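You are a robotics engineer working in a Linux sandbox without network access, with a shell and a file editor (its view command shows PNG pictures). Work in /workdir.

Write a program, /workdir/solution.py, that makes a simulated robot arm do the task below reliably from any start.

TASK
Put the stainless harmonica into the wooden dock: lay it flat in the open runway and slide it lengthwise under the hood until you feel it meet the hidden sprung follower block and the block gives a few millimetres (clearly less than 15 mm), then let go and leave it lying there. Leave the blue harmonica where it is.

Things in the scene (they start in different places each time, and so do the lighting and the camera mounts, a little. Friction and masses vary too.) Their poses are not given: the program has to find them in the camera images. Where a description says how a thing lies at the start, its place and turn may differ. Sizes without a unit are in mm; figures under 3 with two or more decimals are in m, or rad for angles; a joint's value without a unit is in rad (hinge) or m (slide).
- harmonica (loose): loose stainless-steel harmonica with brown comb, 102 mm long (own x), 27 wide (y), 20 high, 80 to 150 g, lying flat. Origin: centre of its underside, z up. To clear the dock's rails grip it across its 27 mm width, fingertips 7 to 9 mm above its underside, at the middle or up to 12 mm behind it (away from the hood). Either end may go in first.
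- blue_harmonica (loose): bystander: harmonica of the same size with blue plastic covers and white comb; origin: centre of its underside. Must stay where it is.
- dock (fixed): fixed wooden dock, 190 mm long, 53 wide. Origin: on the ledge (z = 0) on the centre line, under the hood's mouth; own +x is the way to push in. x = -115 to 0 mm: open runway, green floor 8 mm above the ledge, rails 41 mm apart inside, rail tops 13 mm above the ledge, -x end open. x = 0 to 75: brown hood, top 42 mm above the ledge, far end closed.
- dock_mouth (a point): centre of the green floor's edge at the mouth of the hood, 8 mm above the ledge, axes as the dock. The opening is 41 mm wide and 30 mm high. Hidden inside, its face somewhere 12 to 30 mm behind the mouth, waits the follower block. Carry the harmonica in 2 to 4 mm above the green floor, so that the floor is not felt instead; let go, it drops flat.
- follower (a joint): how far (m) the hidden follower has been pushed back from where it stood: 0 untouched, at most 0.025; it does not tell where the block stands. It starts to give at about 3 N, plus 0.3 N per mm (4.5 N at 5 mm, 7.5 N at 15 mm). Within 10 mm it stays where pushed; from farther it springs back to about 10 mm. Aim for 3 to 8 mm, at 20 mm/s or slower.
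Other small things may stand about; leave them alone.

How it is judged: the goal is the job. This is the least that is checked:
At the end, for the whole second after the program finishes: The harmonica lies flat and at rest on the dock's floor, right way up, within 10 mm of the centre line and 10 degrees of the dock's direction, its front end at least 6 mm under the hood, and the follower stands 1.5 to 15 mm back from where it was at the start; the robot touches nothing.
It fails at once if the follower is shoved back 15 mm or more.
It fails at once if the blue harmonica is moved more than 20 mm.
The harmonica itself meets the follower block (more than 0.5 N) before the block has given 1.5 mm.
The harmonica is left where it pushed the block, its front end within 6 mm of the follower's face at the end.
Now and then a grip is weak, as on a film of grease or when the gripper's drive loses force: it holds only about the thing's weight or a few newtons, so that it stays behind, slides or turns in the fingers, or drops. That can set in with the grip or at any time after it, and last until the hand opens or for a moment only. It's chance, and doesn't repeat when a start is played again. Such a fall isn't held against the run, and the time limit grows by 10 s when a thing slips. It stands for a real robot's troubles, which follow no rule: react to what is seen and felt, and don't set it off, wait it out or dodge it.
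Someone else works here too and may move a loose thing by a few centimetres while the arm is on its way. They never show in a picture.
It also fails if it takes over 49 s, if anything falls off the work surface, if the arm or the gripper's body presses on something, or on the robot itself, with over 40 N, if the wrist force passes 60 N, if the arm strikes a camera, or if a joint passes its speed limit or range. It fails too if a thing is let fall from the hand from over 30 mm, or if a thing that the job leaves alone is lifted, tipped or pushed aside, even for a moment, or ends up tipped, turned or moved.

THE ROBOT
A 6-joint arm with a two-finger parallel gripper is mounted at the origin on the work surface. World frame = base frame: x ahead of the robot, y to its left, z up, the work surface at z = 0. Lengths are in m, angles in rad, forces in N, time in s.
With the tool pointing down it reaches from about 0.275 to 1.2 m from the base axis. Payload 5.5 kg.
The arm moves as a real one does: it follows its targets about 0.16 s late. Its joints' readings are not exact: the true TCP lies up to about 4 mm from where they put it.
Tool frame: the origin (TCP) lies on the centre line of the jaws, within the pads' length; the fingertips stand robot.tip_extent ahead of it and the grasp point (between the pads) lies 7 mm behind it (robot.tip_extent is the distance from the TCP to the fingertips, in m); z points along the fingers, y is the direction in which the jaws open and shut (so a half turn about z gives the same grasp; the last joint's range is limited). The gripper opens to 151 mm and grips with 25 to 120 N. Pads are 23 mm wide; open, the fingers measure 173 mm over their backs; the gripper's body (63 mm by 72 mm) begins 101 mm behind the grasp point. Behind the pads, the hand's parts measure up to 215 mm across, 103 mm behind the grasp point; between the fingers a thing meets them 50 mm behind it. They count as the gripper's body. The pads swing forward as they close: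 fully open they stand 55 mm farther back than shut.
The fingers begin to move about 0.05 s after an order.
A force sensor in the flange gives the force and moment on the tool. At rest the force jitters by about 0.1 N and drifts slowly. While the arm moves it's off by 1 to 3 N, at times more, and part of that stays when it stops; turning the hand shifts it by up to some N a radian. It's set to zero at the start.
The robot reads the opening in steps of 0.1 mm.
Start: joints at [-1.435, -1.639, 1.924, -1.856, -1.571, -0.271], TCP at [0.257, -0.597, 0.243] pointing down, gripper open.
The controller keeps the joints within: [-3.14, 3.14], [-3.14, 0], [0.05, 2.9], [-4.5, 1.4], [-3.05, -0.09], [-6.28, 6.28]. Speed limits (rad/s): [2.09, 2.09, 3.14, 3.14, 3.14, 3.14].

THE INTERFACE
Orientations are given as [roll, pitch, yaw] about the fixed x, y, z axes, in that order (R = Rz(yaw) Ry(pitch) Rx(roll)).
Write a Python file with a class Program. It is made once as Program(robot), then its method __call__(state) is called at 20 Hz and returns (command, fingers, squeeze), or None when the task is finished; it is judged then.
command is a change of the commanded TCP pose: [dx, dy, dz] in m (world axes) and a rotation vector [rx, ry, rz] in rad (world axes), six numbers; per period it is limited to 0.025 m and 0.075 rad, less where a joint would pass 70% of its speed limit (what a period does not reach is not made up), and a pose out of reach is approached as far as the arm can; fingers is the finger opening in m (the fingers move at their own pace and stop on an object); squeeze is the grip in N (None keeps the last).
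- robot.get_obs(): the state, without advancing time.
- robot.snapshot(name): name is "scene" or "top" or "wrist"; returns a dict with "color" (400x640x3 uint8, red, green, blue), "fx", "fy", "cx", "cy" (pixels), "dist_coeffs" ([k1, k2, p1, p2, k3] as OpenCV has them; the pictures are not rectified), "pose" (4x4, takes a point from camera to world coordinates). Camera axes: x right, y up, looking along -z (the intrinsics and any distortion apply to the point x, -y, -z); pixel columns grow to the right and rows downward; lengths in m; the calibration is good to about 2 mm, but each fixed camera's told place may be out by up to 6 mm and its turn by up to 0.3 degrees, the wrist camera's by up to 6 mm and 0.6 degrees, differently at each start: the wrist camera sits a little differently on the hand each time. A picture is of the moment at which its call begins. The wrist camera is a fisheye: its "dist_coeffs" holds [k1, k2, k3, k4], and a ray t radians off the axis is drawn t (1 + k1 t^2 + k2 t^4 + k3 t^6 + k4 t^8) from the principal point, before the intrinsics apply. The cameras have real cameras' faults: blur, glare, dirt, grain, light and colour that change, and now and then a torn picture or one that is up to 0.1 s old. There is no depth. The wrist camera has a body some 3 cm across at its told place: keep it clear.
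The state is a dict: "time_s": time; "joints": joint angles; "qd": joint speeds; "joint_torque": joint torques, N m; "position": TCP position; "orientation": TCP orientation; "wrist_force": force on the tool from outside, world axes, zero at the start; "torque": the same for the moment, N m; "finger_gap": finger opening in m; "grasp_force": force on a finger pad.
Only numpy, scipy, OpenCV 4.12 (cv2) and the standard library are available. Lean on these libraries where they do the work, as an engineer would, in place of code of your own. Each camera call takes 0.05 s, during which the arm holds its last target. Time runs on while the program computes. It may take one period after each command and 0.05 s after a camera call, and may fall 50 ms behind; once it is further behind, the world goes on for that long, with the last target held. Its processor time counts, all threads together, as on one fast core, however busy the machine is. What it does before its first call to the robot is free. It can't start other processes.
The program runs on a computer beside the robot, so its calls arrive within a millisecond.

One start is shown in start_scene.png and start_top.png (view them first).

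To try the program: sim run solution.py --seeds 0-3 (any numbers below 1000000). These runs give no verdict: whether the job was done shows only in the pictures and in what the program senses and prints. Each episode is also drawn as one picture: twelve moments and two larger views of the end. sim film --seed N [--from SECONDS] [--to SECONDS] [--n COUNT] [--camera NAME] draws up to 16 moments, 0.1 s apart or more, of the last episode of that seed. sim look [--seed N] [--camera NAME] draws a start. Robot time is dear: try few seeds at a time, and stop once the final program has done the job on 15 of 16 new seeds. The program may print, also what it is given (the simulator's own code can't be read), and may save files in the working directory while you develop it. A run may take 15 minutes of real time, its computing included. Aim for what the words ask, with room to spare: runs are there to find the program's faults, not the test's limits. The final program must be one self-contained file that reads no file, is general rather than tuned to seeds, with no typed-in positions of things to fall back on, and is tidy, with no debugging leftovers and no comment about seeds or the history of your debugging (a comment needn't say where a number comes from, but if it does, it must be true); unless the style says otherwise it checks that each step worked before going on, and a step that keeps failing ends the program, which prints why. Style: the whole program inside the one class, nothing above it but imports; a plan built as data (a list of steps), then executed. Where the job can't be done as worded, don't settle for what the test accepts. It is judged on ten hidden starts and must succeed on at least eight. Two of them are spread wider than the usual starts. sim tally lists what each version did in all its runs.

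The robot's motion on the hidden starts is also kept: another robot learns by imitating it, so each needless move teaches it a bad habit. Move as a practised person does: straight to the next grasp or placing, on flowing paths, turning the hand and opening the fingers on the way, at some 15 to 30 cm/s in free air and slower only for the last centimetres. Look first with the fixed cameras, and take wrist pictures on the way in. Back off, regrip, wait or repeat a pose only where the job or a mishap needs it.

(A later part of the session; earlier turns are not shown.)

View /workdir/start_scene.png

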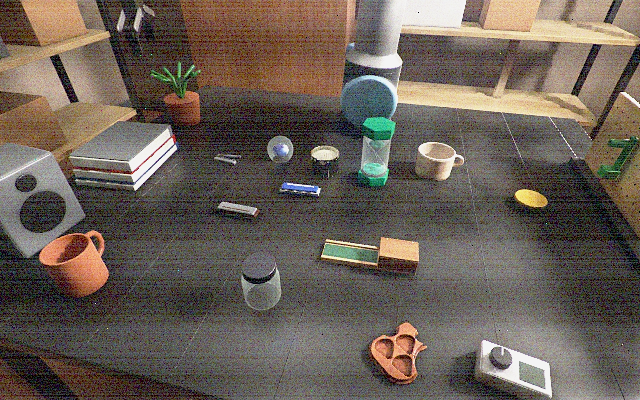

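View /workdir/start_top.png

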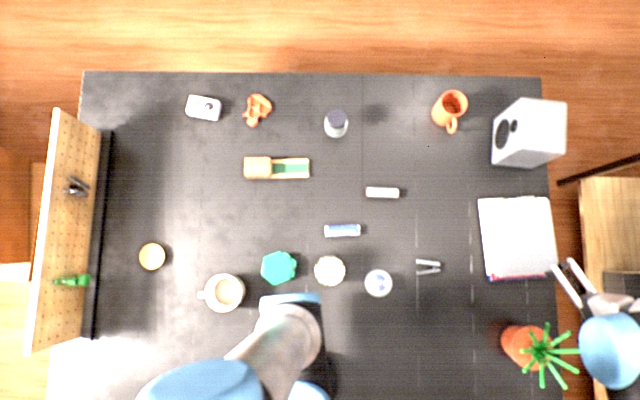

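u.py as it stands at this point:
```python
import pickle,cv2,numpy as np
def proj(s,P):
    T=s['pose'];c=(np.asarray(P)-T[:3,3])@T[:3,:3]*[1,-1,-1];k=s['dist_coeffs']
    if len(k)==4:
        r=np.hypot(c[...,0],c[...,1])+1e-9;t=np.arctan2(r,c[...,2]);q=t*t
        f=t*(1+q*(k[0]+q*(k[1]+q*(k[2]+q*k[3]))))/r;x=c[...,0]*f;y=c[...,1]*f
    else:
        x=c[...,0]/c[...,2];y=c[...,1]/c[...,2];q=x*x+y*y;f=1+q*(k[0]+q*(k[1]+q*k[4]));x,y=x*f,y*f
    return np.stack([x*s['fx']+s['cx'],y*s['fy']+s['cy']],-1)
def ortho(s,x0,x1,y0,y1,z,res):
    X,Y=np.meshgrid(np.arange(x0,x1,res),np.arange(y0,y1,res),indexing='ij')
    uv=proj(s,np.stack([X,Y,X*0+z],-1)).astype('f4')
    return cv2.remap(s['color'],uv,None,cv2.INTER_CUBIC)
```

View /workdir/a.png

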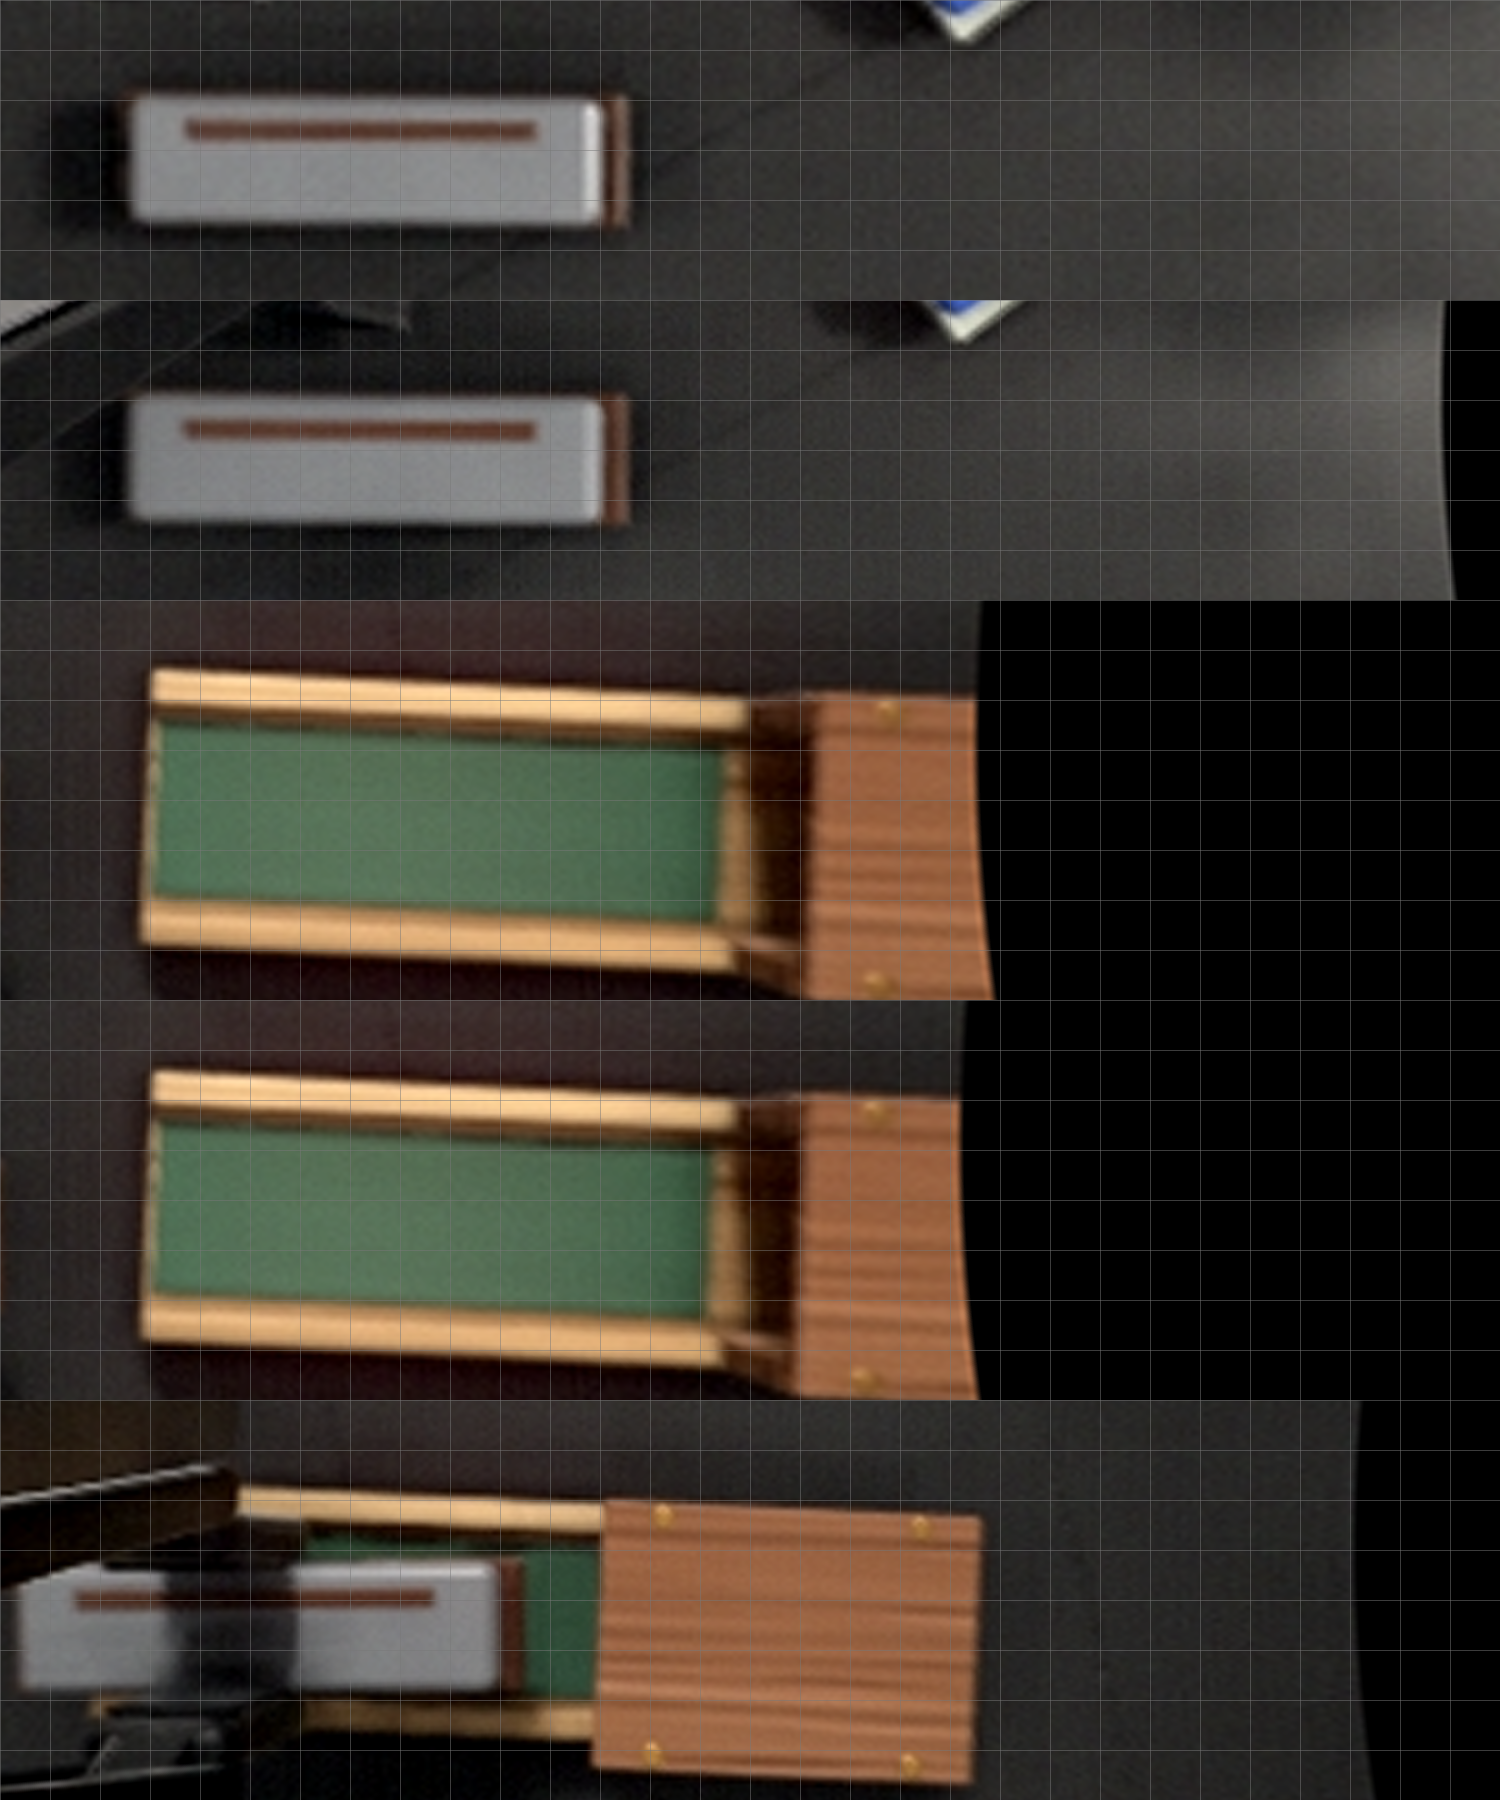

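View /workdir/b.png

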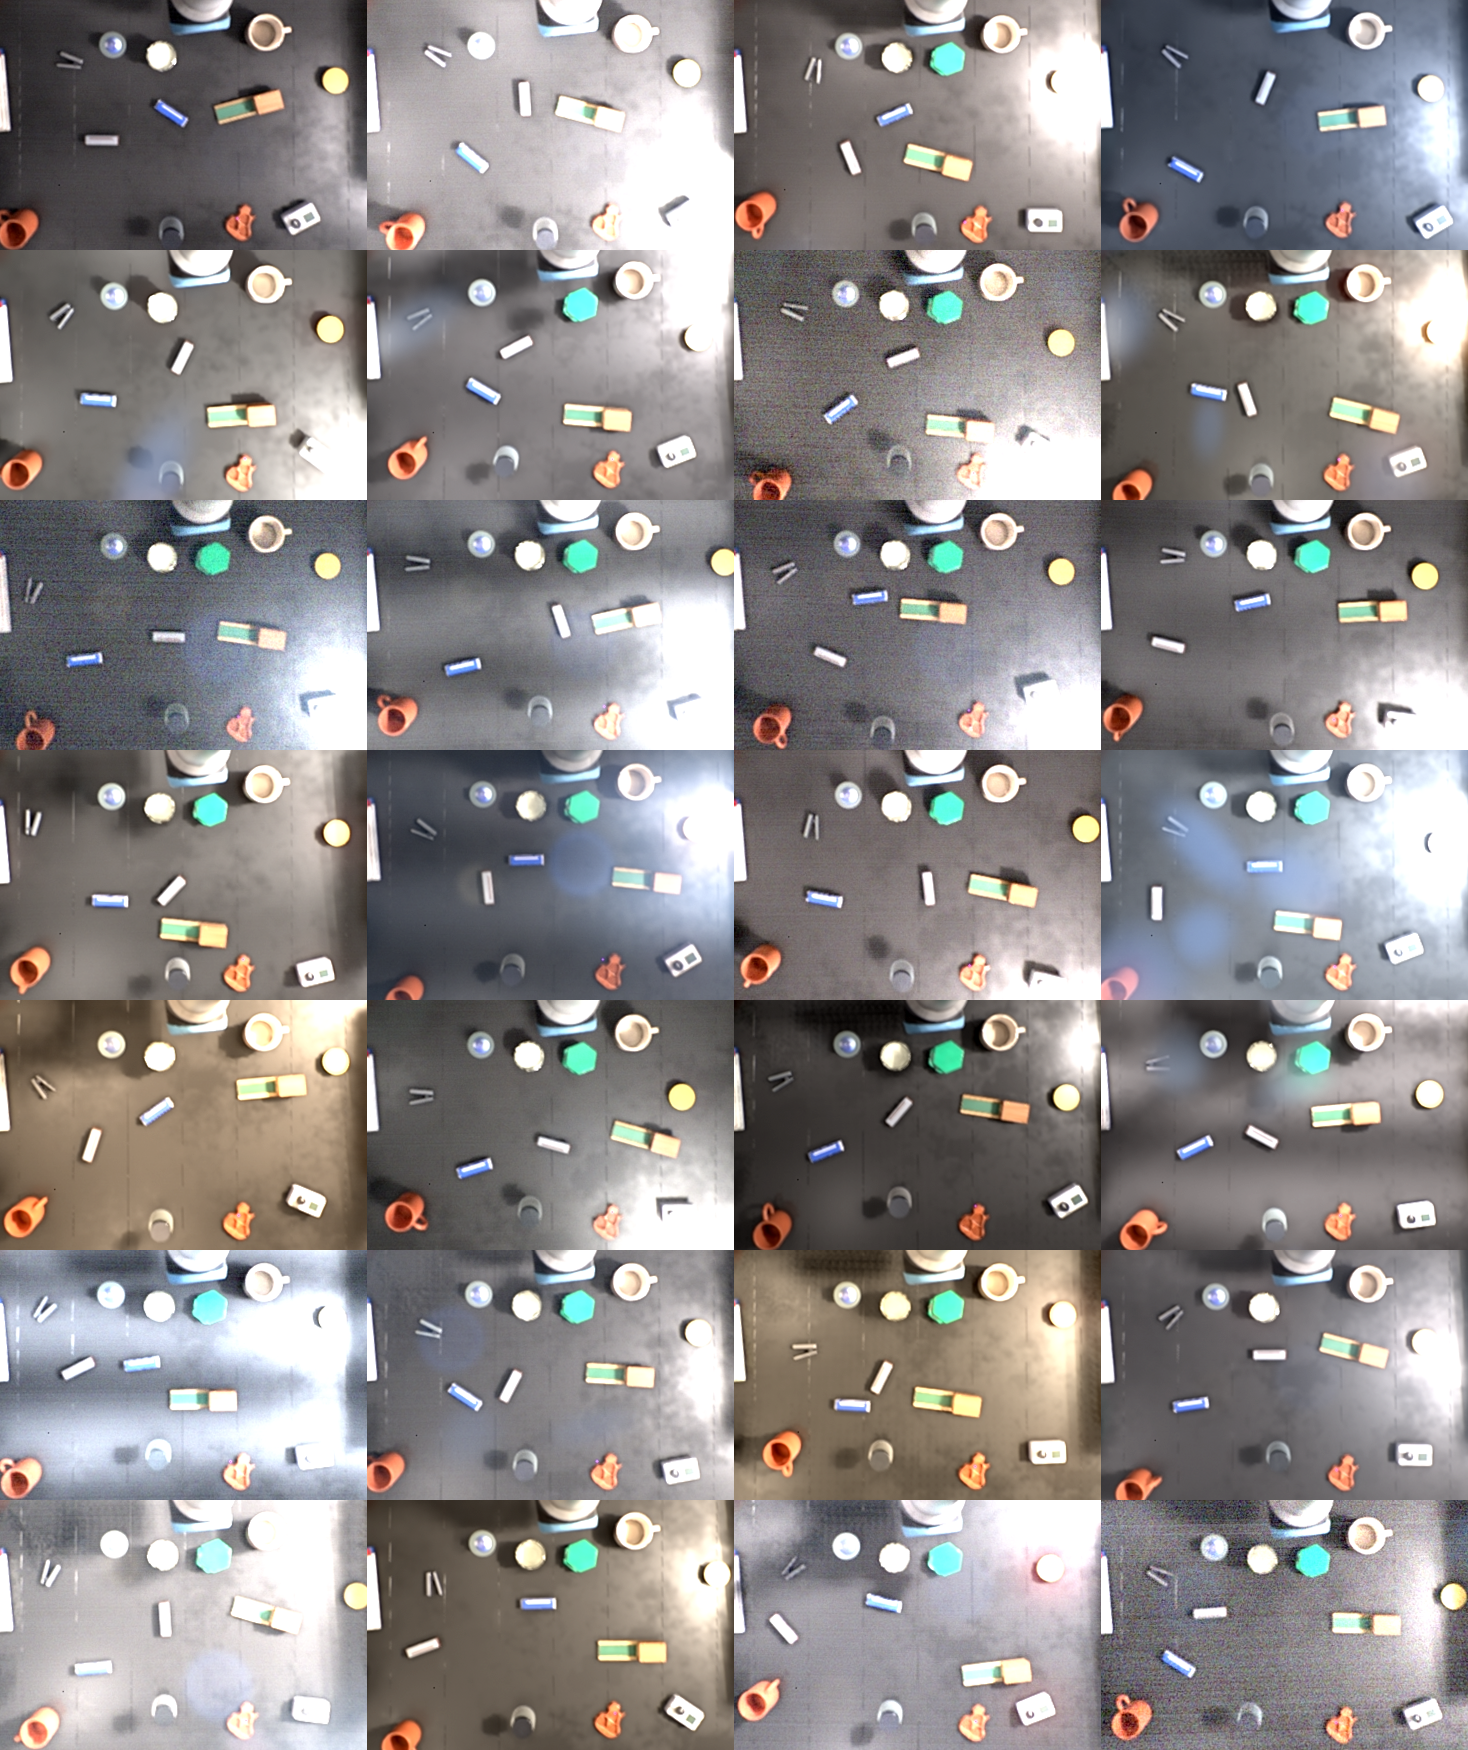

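```bash
cd /workdir; cat > vis.py <<'E'
import cv2
import numpy as np
from scipy.ndimage import gaussian_filter1d
from scipy.optimize import least_squares
from scipy.spatial.transform import Rotation


class Program:
    # Colour features, as weights on red, green and blue.
    LIGHT, WARM, COLD, GREEN = (0, .5, .5), (1, 0, -1), (-1, 0, 1), (-1, 1, 0)

    # Appearance models, in mm in each thing's own frame; a box is (x0, x1, y0, y1).
    # layers: (height, feature, window, [(box, value), ...]), templates for the search.
    # outlines: (box, top, foot, feature, sides), edges inside which the feature is higher.
    COVER, STRIPE, COMB = (-47, 47, -12.5, 12.5), (-35, 35, 4, 8), (-51, 51, -13.5, 13.5)
    FELT, RUNWAY, HOOD = (-113, -2, -17.5, 17.5), (-115, 0, -26.5, 26.5), (0, 75, -26.5, 26.5)
    MODELS = {
        "steel": dict(
            layers=[(20, LIGHT, (-62, 62, -24, 24), [(COVER, 1), (STRIPE, .3)]),
                    (20, WARM, (-56, 56, -18, 18), [(COMB, .6), (COVER, 0), (STRIPE, 1)])],
            outlines=[(COVER, 20, 20, LIGHT, "FBLR"), (STRIPE, 20, 20, WARM, "FBLR")]),
        "blue": dict(
            layers=[(20, COLD, (-62, 62, -24, 24), [(COVER, 1), (STRIPE, .3)]),
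                    (20, (0, 0, 1), (-62, 62, -24, 24), [(COMB, 1)])],
            outlines=[]),
        "dock": dict(
            layers=[(10, GREEN, (-125, 0, -36, 36), [(RUNWAY, -.7), (FELT, 1)]),
                    (42, WARM, (-10, 87, -38, 38), [(HOOD, 1)])],
            outlines=[(HOOD, 42, 0, WARM, "FLR"), ((0, 75, -17, 17), 42, 42, WARM, "B"),
                      (RUNWAY, 13, 0, WARM, "BLR"), (FELT, 8, 8, GREEN, "BLR")]),
    }

    # ------------------------------------------------------------------ geometry

    @staticmethod
    def wrap(angle, period=2 * np.pi):
        return (angle + period / 2) % period - period / 2

    @staticmethod
    def turn(yaw):
        c, s = np.cos(yaw), np.sin(yaw)
        return np.array([[c, -s], [s, c]])

    def compose(self, frame, local):
        """Poses are [x, y, z, yaw]. The world pose of `local`, given in `frame`."""
        return frame + np.r_[self.turn(frame[3]) @ local[:2], local[2:]]

    def relative(self, frame, pose):
        d = pose - frame
        return np.r_[d[:2] @ self.turn(frame[3]), d[2], self.wrap(d[3])]

    # -------------------------------------------------------------------- vision

    def rectify(self, shot, corner, size, step):
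        """The picture resampled on a level grid whose first cell is at the pose `corner`."""
        grid = np.zeros((3, 3))
        grid[:2, :2] = self.turn(corner[3]) * step
        grid[:, 2] = corner[:3] - shot["pose"][:3, 3]
        rays = np.diag([1., -1., -1.]) @ shot["pose"][:3, :3].T @ grid
        matrix = np.array([[shot["fx"], 0, shot["cx"]], [0, shot["fy"], shot["cy"]], [0, 0, 1]])
        lens = cv2.fisheye if len(shot["dist_coeffs"]) == 4 else cv2
        maps = lens.initUndistortRectifyMap(matrix, np.asarray(shot["dist_coeffs"], float),
                                            np.linalg.inv(rays), np.eye(3), size, cv2.CV_32FC1)
        flat = cv2.remap(shot["color"], *maps, cv2.INTER_LINEAR, borderMode=cv2.BORDER_REPLICATE)
        return flat.astype(np.float32)

    @staticmethod
    def template(window, boxes, step):
        """A zero-mean, unit-norm template, and the cell in it of the thing's origin."""
        cell = step * 1000
        origin = np.ceil(-np.array(window[::2]) / cell).astype(int)
        x = np.arange(-origin[0], window[1] / cell + .5) * cell
        y = np.arange(-origin[1], window[3] / cell + .5) * cell
        image = np.zeros((len(y), len(x)))
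        for (x0, x1, y0, y1), value in boxes:
            share = np.outer(np.clip(np.minimum(y - y0, y1 - y) / cell + .5, 0, 1),
                             np.clip(np.minimum(x - x0, x1 - x) / cell + .5, 0, 1))
            image += share * (value - image)
        image -= image.mean()
        return (image / np.linalg.norm(image)).astype(np.float32), tuple(map(int, origin))

    def search(self, shots, name, centre, reach, yaws, step, taken=()):
        """Best template match within `reach` of `centre`, away from the `taken` (pose, box)
        footprints. Returns the pose and its mean correlation over layers and pictures."""
        layers = self.MODELS[name]["layers"]
        templates = [self.template(window, boxes, step) for _, _, window, boxes in layers]
        inner = int(reach / step)
        half = inner + int(max(np.abs(layer[2]).max() for layer in layers) * 1.1e-3 / step) + 1
        size = (2 * half + 1,) * 2
        corner = np.r_[centre[:2] - half * step, centre[2], 0]
        flats = [[self.rectify(shot, corner + [0, 0, z / 1000, 0], size, step) @ np.float32(feature)
                  for z, feature, _, _ in layers] for shot in shots]
        free = cv2.circle(np.zeros(size, np.uint8), (half, half), inner, 1, -1)
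        for pose, box in taken:
            cv2.fillConvexPoly(free, np.int32((self.corners(pose, box) - corner[:2]) / step), 0)
        best = (centre, -1.)
        for yaw in yaws:
            warp = cv2.getRotationMatrix2D((half, half), np.degrees(yaw), 1)
            total = 0
            for flat in flats:
                score = sum(self.correlate(cv2.warpAffine(image, warp, size), *template)
                            for image, template in zip(flat, templates))
                # Two cameras place the same thing up to a centimetre apart.
                total = total + (cv2.dilate(score, None) if len(shots) > 1 else score)
            _, peak, _, cell = cv2.minMaxLoc(total, cv2.warpAffine(free, warp, size))
            peak /= len(shots) * len(layers)
            if peak > best[1]:
                place = centre[:2] + self.turn(yaw) @ (np.array(cell) - half) * step
                best = (np.r_[place, centre[2], yaw], peak)
        return best

    @staticmethod
    def correlate(image, template, origin):
        """Normalised correlation, with a noise floor so that faint marks score low."""
        window = template.shape[::-1]
        spread = (cv2.blur(image * image, window, anchor=origin)
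                  - cv2.blur(image, window, anchor=origin) ** 2)
        return (cv2.filter2D(image, -1, template, anchor=origin)
                / np.sqrt((np.abs(spread) + 16) * template.size))

    def corners(self, pose, box):
        x0, x1, y0, y1 = np.array(box) / 1000
        return np.array([[x0, y0], [x1, y0], [x1, y1], [x0, y1]]) @ self.turn(pose[3]).T + pose[:2]

    def edge(self, shot, pose, outline, side, reach):
        """Measures one side of an outline piece by piece. Returns the pieces' places, the
        inward normal, how far inward each piece is seen, and its contrast."""
        box, top, foot, feature, _ = outline
        start, end = np.roll(self.corners(pose, box), -"RFLB".index(side), axis=0)[:2]
        length = np.linalg.norm(end - start)
        along = (end - start) / length
        inward = np.array([-along[1], along[0]])
        facing = (shot["pose"][:2, 3] - start) @ inward < 0
        z = pose[2] + (foot if facing else top) / 1000
        pieces, cells, step = max(1, round(length / .012)), 8, .00025
        share = (np.arange(pieces * cells) + .5) / (pieces * cells) * .8 + .1
        rows = int(reach / step)
        corner = np.r_[start + along * length * share[0] - inward * rows * step, z,
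                       np.arctan2(along[1], along[0])]
        strip = self.rectify(shot, corner, (len(share), 2 * rows + 1),
                             (length * (share[1] - share[0]), step)) @ np.float32(feature)
        slope = gaussian_filter1d(strip.reshape(-1, pieces, cells).mean(2), 4, axis=0, order=1)
        places = start + np.outer(share.reshape(pieces, cells).mean(1), end - start)
        return (np.c_[places, np.full(pieces, z)], inward,
                (slope.argmax(0) - rows) * step, slope.max(0) * 10)

    def fit(self, shot, name, pose, height_doubt=.004):
        """Fits the model's edges to the picture. Returns the pose and the share of edge found."""
        first, pose = pose, pose.copy()
        for reach, scale in ((.005, .0015), (.003, .0006)):
            rows, seen, strong = [], [], []
            for outline in self.MODELS[name]["outlines"]:
                for side in outline[4]:
                    places, normal, offset, contrast = self.edge(shot, pose, outline, side, reach)
                    arm, sight = places[:, :2] - pose[:2], places - shot["pose"][:3, 3]
                    rows.append(np.c_[np.tile(normal, (len(arm), 1)),
                                      -sight[:, :2] @ normal / sight[:, 2],
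                                      arm @ [normal[1], -normal[0]]])
                    seen.append(offset)
                    strong.append(contrast > 5)
            strong = np.concatenate(strong)
            prior = np.diag([.05, .05, .0005 / height_doubt, .002])
            a = np.vstack([np.vstack(rows)[strong], prior])
            b = np.r_[np.concatenate(seen)[strong], prior @ (first - pose)]
            change = least_squares(lambda d: (a @ d - b) / scale, np.zeros(4), lambda d: a / scale,
                                   loss="cauchy", x_scale=[.001, .001, .001, .02], max_nfev=12).x
            pose += change
        return pose, np.sum(np.abs(a @ change - b)[:-4] < .001) / len(strong)
E
cat > t.py <<'E'
from u import *
import glob,time
from vis import Program
cv2.setNumThreads(1)
p=Program();np.set_printoptions(precision=1,suppress=True,linewidth=200)
ims=[]
for f in sorted(glob.glob('d/p*.pk')):
    d=pickle.load(open(f,'rb'));sh=[d[n][0] for n in('scene','top')]
    sh=[dict(s,color=cv2.GaussianBlur(s['color'],(0,0),.7)) for s in sh]
    t=time.process_time();taken=[];out=f[2:10].ljust(9)
    im=ortho(sh[0],.15,.9,-.55,.55,.015,.003)
    for n,box in(('dock',(-125,85,-36,36)),('blue',(-60,60,-25,25)),('steel',(-60,60,-25,25))):
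        q,s=p.search(sh,n,np.array([.55,0,0,0]),.42,np.arange(24 if n=='dock' else 12)*np.pi/12,.005,taken)
        taken.append((q,box))
        q2,s2=p.search(sh,n,np.array([.55,0,0,0]),.42,np.arange(24 if n=='dock' else 12)*np.pi/12,.005,taken)
        R=[p.search([a],n,q,.02,[q[3]+k+j for k in np.radians(np.arange(-12,13,3)) for j in ((0,) if n=='dock' else (0,np.pi))],.002) for a in sh]
        df=p.relative(R[0][0],R[1][0]);df[3]=p.wrap(df[3],np.pi)
        out+=f' |{n} {s:.2f}/{s2:.2f} {R[0][1]:.2f} {R[1][1]:.2f} {(df*[1e3,1e3,0,57])[[0,1,3]]}'.ljust(50)
        cv2.polylines(im,[np.int32((p.corners(R[0][0],box)-[.15,-.55])/.003)[:,::-1].copy()],True,{'dock':(0,255,0),'blue':(0,255,255),'steel':(255,0,0)}[n])
    print(out,round((time.process_time()-t)/2,2));ims.append(im)
cv2.imwrite('b.png',np.vstack([np.hstack(ims[i:i+5]) for i in range(0,40,5)])[...,::-1])
L,P=pickle.load(open('d/w0.pk','rb'))
for i,(st,w,_) in enumerate(P):
    t=time.process_time()
    if i<5:
        q,s=p.search([w],'steel',np.array([.5,-.19,0,0]),.06,np.arange(36)*np.pi/18,.002);t1=time.process_time();q,g=p.fit(w,'steel',q)
    else:
        q,s=p.search([w],'dock',np.array([.574,.225,0,0]),.02,1.8+np.arange(-2,3)*.05,.002);t1=time.process_time();q,g=p.fit(w,'dock',q)
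    print(i,q*[1e3,1e3,1e3,57.3],round(s,2),round(g,2),round(t1-t,3),round(time.process_time()-t1,3))
E
OPENBLAS_NUM_THREADS=1 python3 t.py
```

View /workdir/b.png

```text
p0.pk     |dock 0.63/0.36 0.79 0.54 [20.5 16.7  9. ]        |blue 0.72/0.45 0.81 0.64 [ 0. 10.  0.]           |steel 0.45/0.29 0.68 0.54 [  6. -12.   0.]       3.93
p1.pk     |dock 0.74/0.39 0.85 0.64 [ -6. -16.   0.]        |blue 0.75/0.50 0.84 0.70 [  6. -12.   0.]        |steel 0.52/0.37 0.55 0.53 [-6. -8.  0.]          4.09
p10.pk    |dock 0.57/0.37 0.86 0.44 [-18.2  -8.1  -9. ]     |blue 0.80/0.59 0.83 0.72 [-4.  4.  0.]           |steel 0.50/0.36 0.65 0.45 [-0.  4.  0.]          3.98
p11.pk    |dock 0.60/0.38 0.82 0.46 [ 8.4  5.6 -6. ]        |blue 0.60/0.44 0.82 0.40 [ 3.9 -1.7  3. ]        |steel 0.52/0.30 0.71 0.46 [-4.  6.  0.]          3.18
p2.pk     |dock 0.62/0.36 0.81 0.71 [-4.  2.  0.]           |blue 0.70/0.45 0.75 0.63 [ 4. -4.  0.]           |steel 0.50/0.33 0.55 0.53 [10. -2.  0.]          2.87
p3.pk     |dock 0.56/0.39 0.88 0.40 [-21.4   4.3   9. ]     |blue 0.79/0.62 0.86 0.76 [-2.  2.  0.]           |steel 0.38/0.37 0.51 0.46 [-2.  6.  0.]          3.17
p4.pk     |dock 0.72/0.42 0.85 0.65 [-6.5  5.9  3. ]        |blue 0.76/0.56 0.78 0.79 [-2.  6.  0.]           |steel 0.38/0.33 0.59 0.45 [ 0.3 -4.3  3. ]       2.97
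p5.pk     |dock 0.72/0.40 0.79 0.64 [-6.  0.  0.]           |blue 0.80/0.58 0.77 0.83 [-6.  2.  0.]           |steel 0.57/0.34 0.63 0.58 [-6.1 -4.2  3. ]       3.58
p6.pk     |dock 0.70/0.42 0.90 0.60 [-12.    2.2  -3. ]     |blue 0.81/0.48 0.88 0.78 [-2.  4.  0.]           |steel 0.39/0.30 0.66 0.52 [-6. -2.  0.]          3.2
p7.pk     |dock 0.60/0.42 0.67 0.57 [-2.2 14.2  3. ]        |blue 0.82/0.60 0.85 0.77 [-10.   8.   0.]        |steel 0.50/0.35 0.57 0.49 [-10.   -1.8  -3. ]    3.87
p8.pk     |dock 0.73/0.43 0.80 0.79 [-4. -8.  0.]           |blue 0.81/0.48 0.78 0.86 [-4. -6.  0.]           |steel 0.39/0.33 0.64 0.58 [4.2 8.  3. ]          3.54
p9.pk     |dock 0.67/0.39 0.91 0.57 [-13.9  -5.5  -3. ]     |blue 0.81/0.57 0.87 0.74 [-6. -6.  0.]           |steel 0.40/0.36 0.68 0.44 [2. 6. 0.]             4.16
p_014580  |dock 0.70/0.42 0.64 0.85 [ 6.4 -6.4 -6. ]        |blue 0.86/0.60 0.84 0.89 [2. 4. 0.]              |steel 0.58/0.33 0.57 0.64 [4. 0. 0.]             4.08
p_0340d5  |dock 0.49/0.32 0.83 0.32 [10.4 17.6 11.9]        |blue 0.75/0.53 0.88 0.65 [-13.9  -1.6  -3. ]     |steel 0.42/0.31 0.68 0.38 [10.  0.  0.]          3.74
p_1b4ff8  |dock 0.69/0.37 0.86 0.55 [-0.4  0.2  6. ]        |blue 0.73/0.45 0.72 0.82 [  2. -12.   0.]        |steel 0.51/0.31 0.68 0.44 [6. 6. 0.]             4.08
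p_285a08  |dock 0.66/0.38 0.84 0.78 [-4. 12.  0.]           |blue 0.83/0.56 0.87 0.77 [-18.  10.   0.]        |steel 0.45/0.37 0.55 0.57 [12.  8.  0.]          4.12
p_293a0b  |dock 0.53/0.42 0.79 0.47 [-7.3  1.9  6. ]        |blue 0.77/0.45 0.77 0.78 [ 8. -6.  0.]           |steel 0.42/0.34 0.52 0.45 [-0.2 11.7  3. ]       4.01
p_2ca80f  |dock 0.65/0.37 0.86 0.58 [-5.6 22.2  9. ]        |blue 0.81/0.62 0.86 0.74 [-4. 12.  0.]           |steel 0.49/0.31 0.61 0.45 [12.  8.  0.]          4.19
p_32bce5  |dock 0.55/0.38 0.88 0.48 [-23.4  18.3   9. ]     |blue 0.71/0.48 0.79 0.80 [-4. 18.  0.]           |steel 0.33/0.31 0.27 0.43 [ 26.3   0.7 -11.9]    4.39
p_3f6732  |dock 0.77/0.39 0.90 0.63 [-14.  -2.   0.]        |blue 0.83/0.59 0.88 0.77 [-12.  -4.   0.]        |steel 0.40/0.35 0.73 0.58 [ 3.4 10.1  3. ]       4.04
p_436f98  |dock 0.67/0.43 0.73 0.83 [ 0.3 -6.3 -3. ]        |blue 0.79/0.46 0.80 0.84 [-2.1 -5.8  3. ]        |steel 0.38/0.31 0.60 0.57 [-0.  8.  0.]          4.52
p_4e3111  |dock 0.61/0.40 0.75 0.52 [-8.2  5.8  3. ]        |blue 0.82/0.51 0.79 0.80 [-1.7  5.8 -3. ]        |steel 0.45/0.32 0.64 0.53 [ 6. -4.  0.]          3.26
p_6058b4  |dock 0.75/0.42 0.82 0.80 [-2.3 12.1  3. ]        |blue 0.78/0.51 0.77 0.86 [-0.3  8.2  3. ]        |steel 0.39/0.37 0.64 0.64 [ 4.4 -5.9  3. ]       3.75
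p_791f3e  |dock 0.69/0.41 0.79 0.71 [-8.6 13.9  3. ]        |blue 0.80/0.51 0.77 0.83 [-4. 10.  0.]           |steel 0.38/0.32 0.61 0.63 [ 6. -4.  0.]          3.77
p_7a32d4  |dock 0.56/0.39 0.54 0.65 [-6.2 -2.  -3. ]        |blue 0.81/0.70 0.83 0.75 [-10.  -0.   0.]        |steel 0.36/0.33 0.50 0.44 [  0.1 -14.3   3. ]    4.4
p_7f55e7  |dock 0.71/0.40 0.78 0.82 [10. -4.  0.]           |blue 0.88/0.48 0.86 0.89 [10.  -5.6  3. ]        |steel 0.57/0.31 0.60 0.68 [ 4. 10.  0.]          3.97
p_7f9ad5  |dock 0.66/0.37 0.79 0.64 [-8.4 11.7  3. ]        |blue 0.81/0.51 0.82 0.78 [-6.  6.  0.]           |steel 0.40/0.32 0.68 0.44 [ 8.  -0.4 -3. ]       3.67
p_8db231  |dock 0.62/0.40 0.90 0.59 [-15.3  -1.   -6. ]     |blue 0.70/0.45 0.87 0.54 [-9.6  2.4 -6. ]        |steel 0.46/0.39 0.59 0.52 [10.  4.  0.]          3.5
p_92f63c  |dock 0.49/0.42 0.83 0.35 [-27.7 -12.7 -17.9]     |blue 0.82/0.70 0.86 0.82 [2. 2. 0.]              |steel 0.36/0.33 0.56 0.42 [-6.  2.  0.]          3.43
p_b8acfa  |dock 0.82/0.43 0.87 0.75 [-0.  8.  0.]           |blue 0.83/0.48 0.84 0.82 [0. 2. 0.]              |steel 0.42/0.36 0.66 0.63 [ 0. -2.  0.]          4.31
p_c08b6d  |dock 0.75/0.48 0.89 0.88 [-0. -2.  0.]           |blue 0.84/0.59 0.87 0.88 [0. 0. 0.]              |steel 0.54/0.38 0.58 0.65 [ 2.1 -0.4 -3. ]       4.53
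p_dde319  |dock 0.66/0.40 0.86 0.58 [-18.2  -6.9  -6. ]     |blue 0.84/0.61 0.88 0.80 [-6.  2.  0.]           |steel 0.59/0.28 0.63 0.55 [-6. -6.  0.]          4.3
p_f051ac  |dock 0.71/0.37 0.90 0.60 [-8.6  8.   6. ]        |blue 0.72/0.42 0.86 0.62 [-6. -4.  0.]           |steel 0.55/0.31 0.63 0.53 [0. 2. 0.]             4.32
p_f227e8  |dock 0.64/0.36 0.81 0.53 [-19.   10.9   6. ]     |blue 0.80/0.48 0.85 0.73 [-12.  -4.   0.]        |steel 0.44/0.33 0.55 0.50 [-2. -6.  0.]          4.16
p_f5198a  |dock 0.58/0.42 0.88 0.52 [-9.7 15.5  6. ]        |blue 0.83/0.47 0.85 0.83 [0. 8. 0.]              |steel 0.54/0.39 0.55 0.59 [12.  4.  0.]          4.08
p_f71b45  |dock 0.77/0.39 0.84 0.66 [-2. -6.  0.]           |blue 0.80/0.57 0.85 0.82 [ 2. -6.  0.]           |steel 0.62/0.36 0.63 0.64 [ 4. -8.  0.]          4.11
p_f7a742  |dock 0.50/0.35 0.85 0.25 [-22.6   4.1  -9. ]     |blue 0.72/0.57 0.87 0.61 [-4.  0.  0.]           |steel 0.53/0.31 0.66 0.38 [-10.3   1.9   3. ]    4.18
p_f9be49  |dock 0.73/0.43 0.90 0.59 [-0.5 14.3  3. ]        |blue 0.86/0.49 0.87 0.83 [4. 8. 0.]              |steel 0.38/0.37 0.60 0.70 [-6. -2.  0.]          3.99
p_fadc30  |dock 0.57/0.40 0.89 0.44 [-15.5   0.8  -6. ]     |blue 0.78/0.45 0.86 0.68 [-12.   0.   0.]        |steel 0.55/0.32 0.70 0.45 [-8. -2.  0.]          4.11
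p_fe7de7  |dock 0.70/0.39 0.84 0.56 [-7.8 -6.2  6. ]        |blue 0.79/0.49 0.86 0.70 [ 6. -8.  0.]           |steel 0.47/0.32 0.59 0.53 [-6.1 13.8  3. ]       4.01
0 [ 492.8 -189.4    0.1  210.1] 0.86 1.0 0.906 0.03
1 [ 492.6 -189.7   -0.3  210. ] 0.87 1.0 0.836 0.029
2 [ 492.7 -189.7    0.3  209.9] 0.88 1.0 0.869 0.02
3 [ 492.9 -189.7    0.5  209.9] 0.87 0.97 0.871 0.028
4 [ 491.1 -187.4   -0.8  208.9] 0.8 0.91 0.848 0.032
5 [570.4 227.4   1.7 105.8] 0.91 0.83 0.173 0.037
6 [569.3 216.9   3.6 105.6] 0.85 0.88 0.17 0.032
7 [568.8 218.1   3.  105.5] 0.84 0.88 0.17 0.033
8 [568.9 218.    3.7 105.6] 0.7 0.67 0.171 0.019
9 [569.  218.    3.3 105.6] 0.69 0.64 0.141 0.031
10 [568.7 218.2   2.9 105.5] 0.65 0.66 0.157 0.029
11 [568.6 218.4   2.5 105.5] 0.66 0.58 0.149 0.014
12 [568.6 218.3   2.1 105.4] 0.66 0.64 0.117 0.02
13 [568.5 218.3   2.9 105.4] 0.71 0.83 0.127 0.023
```

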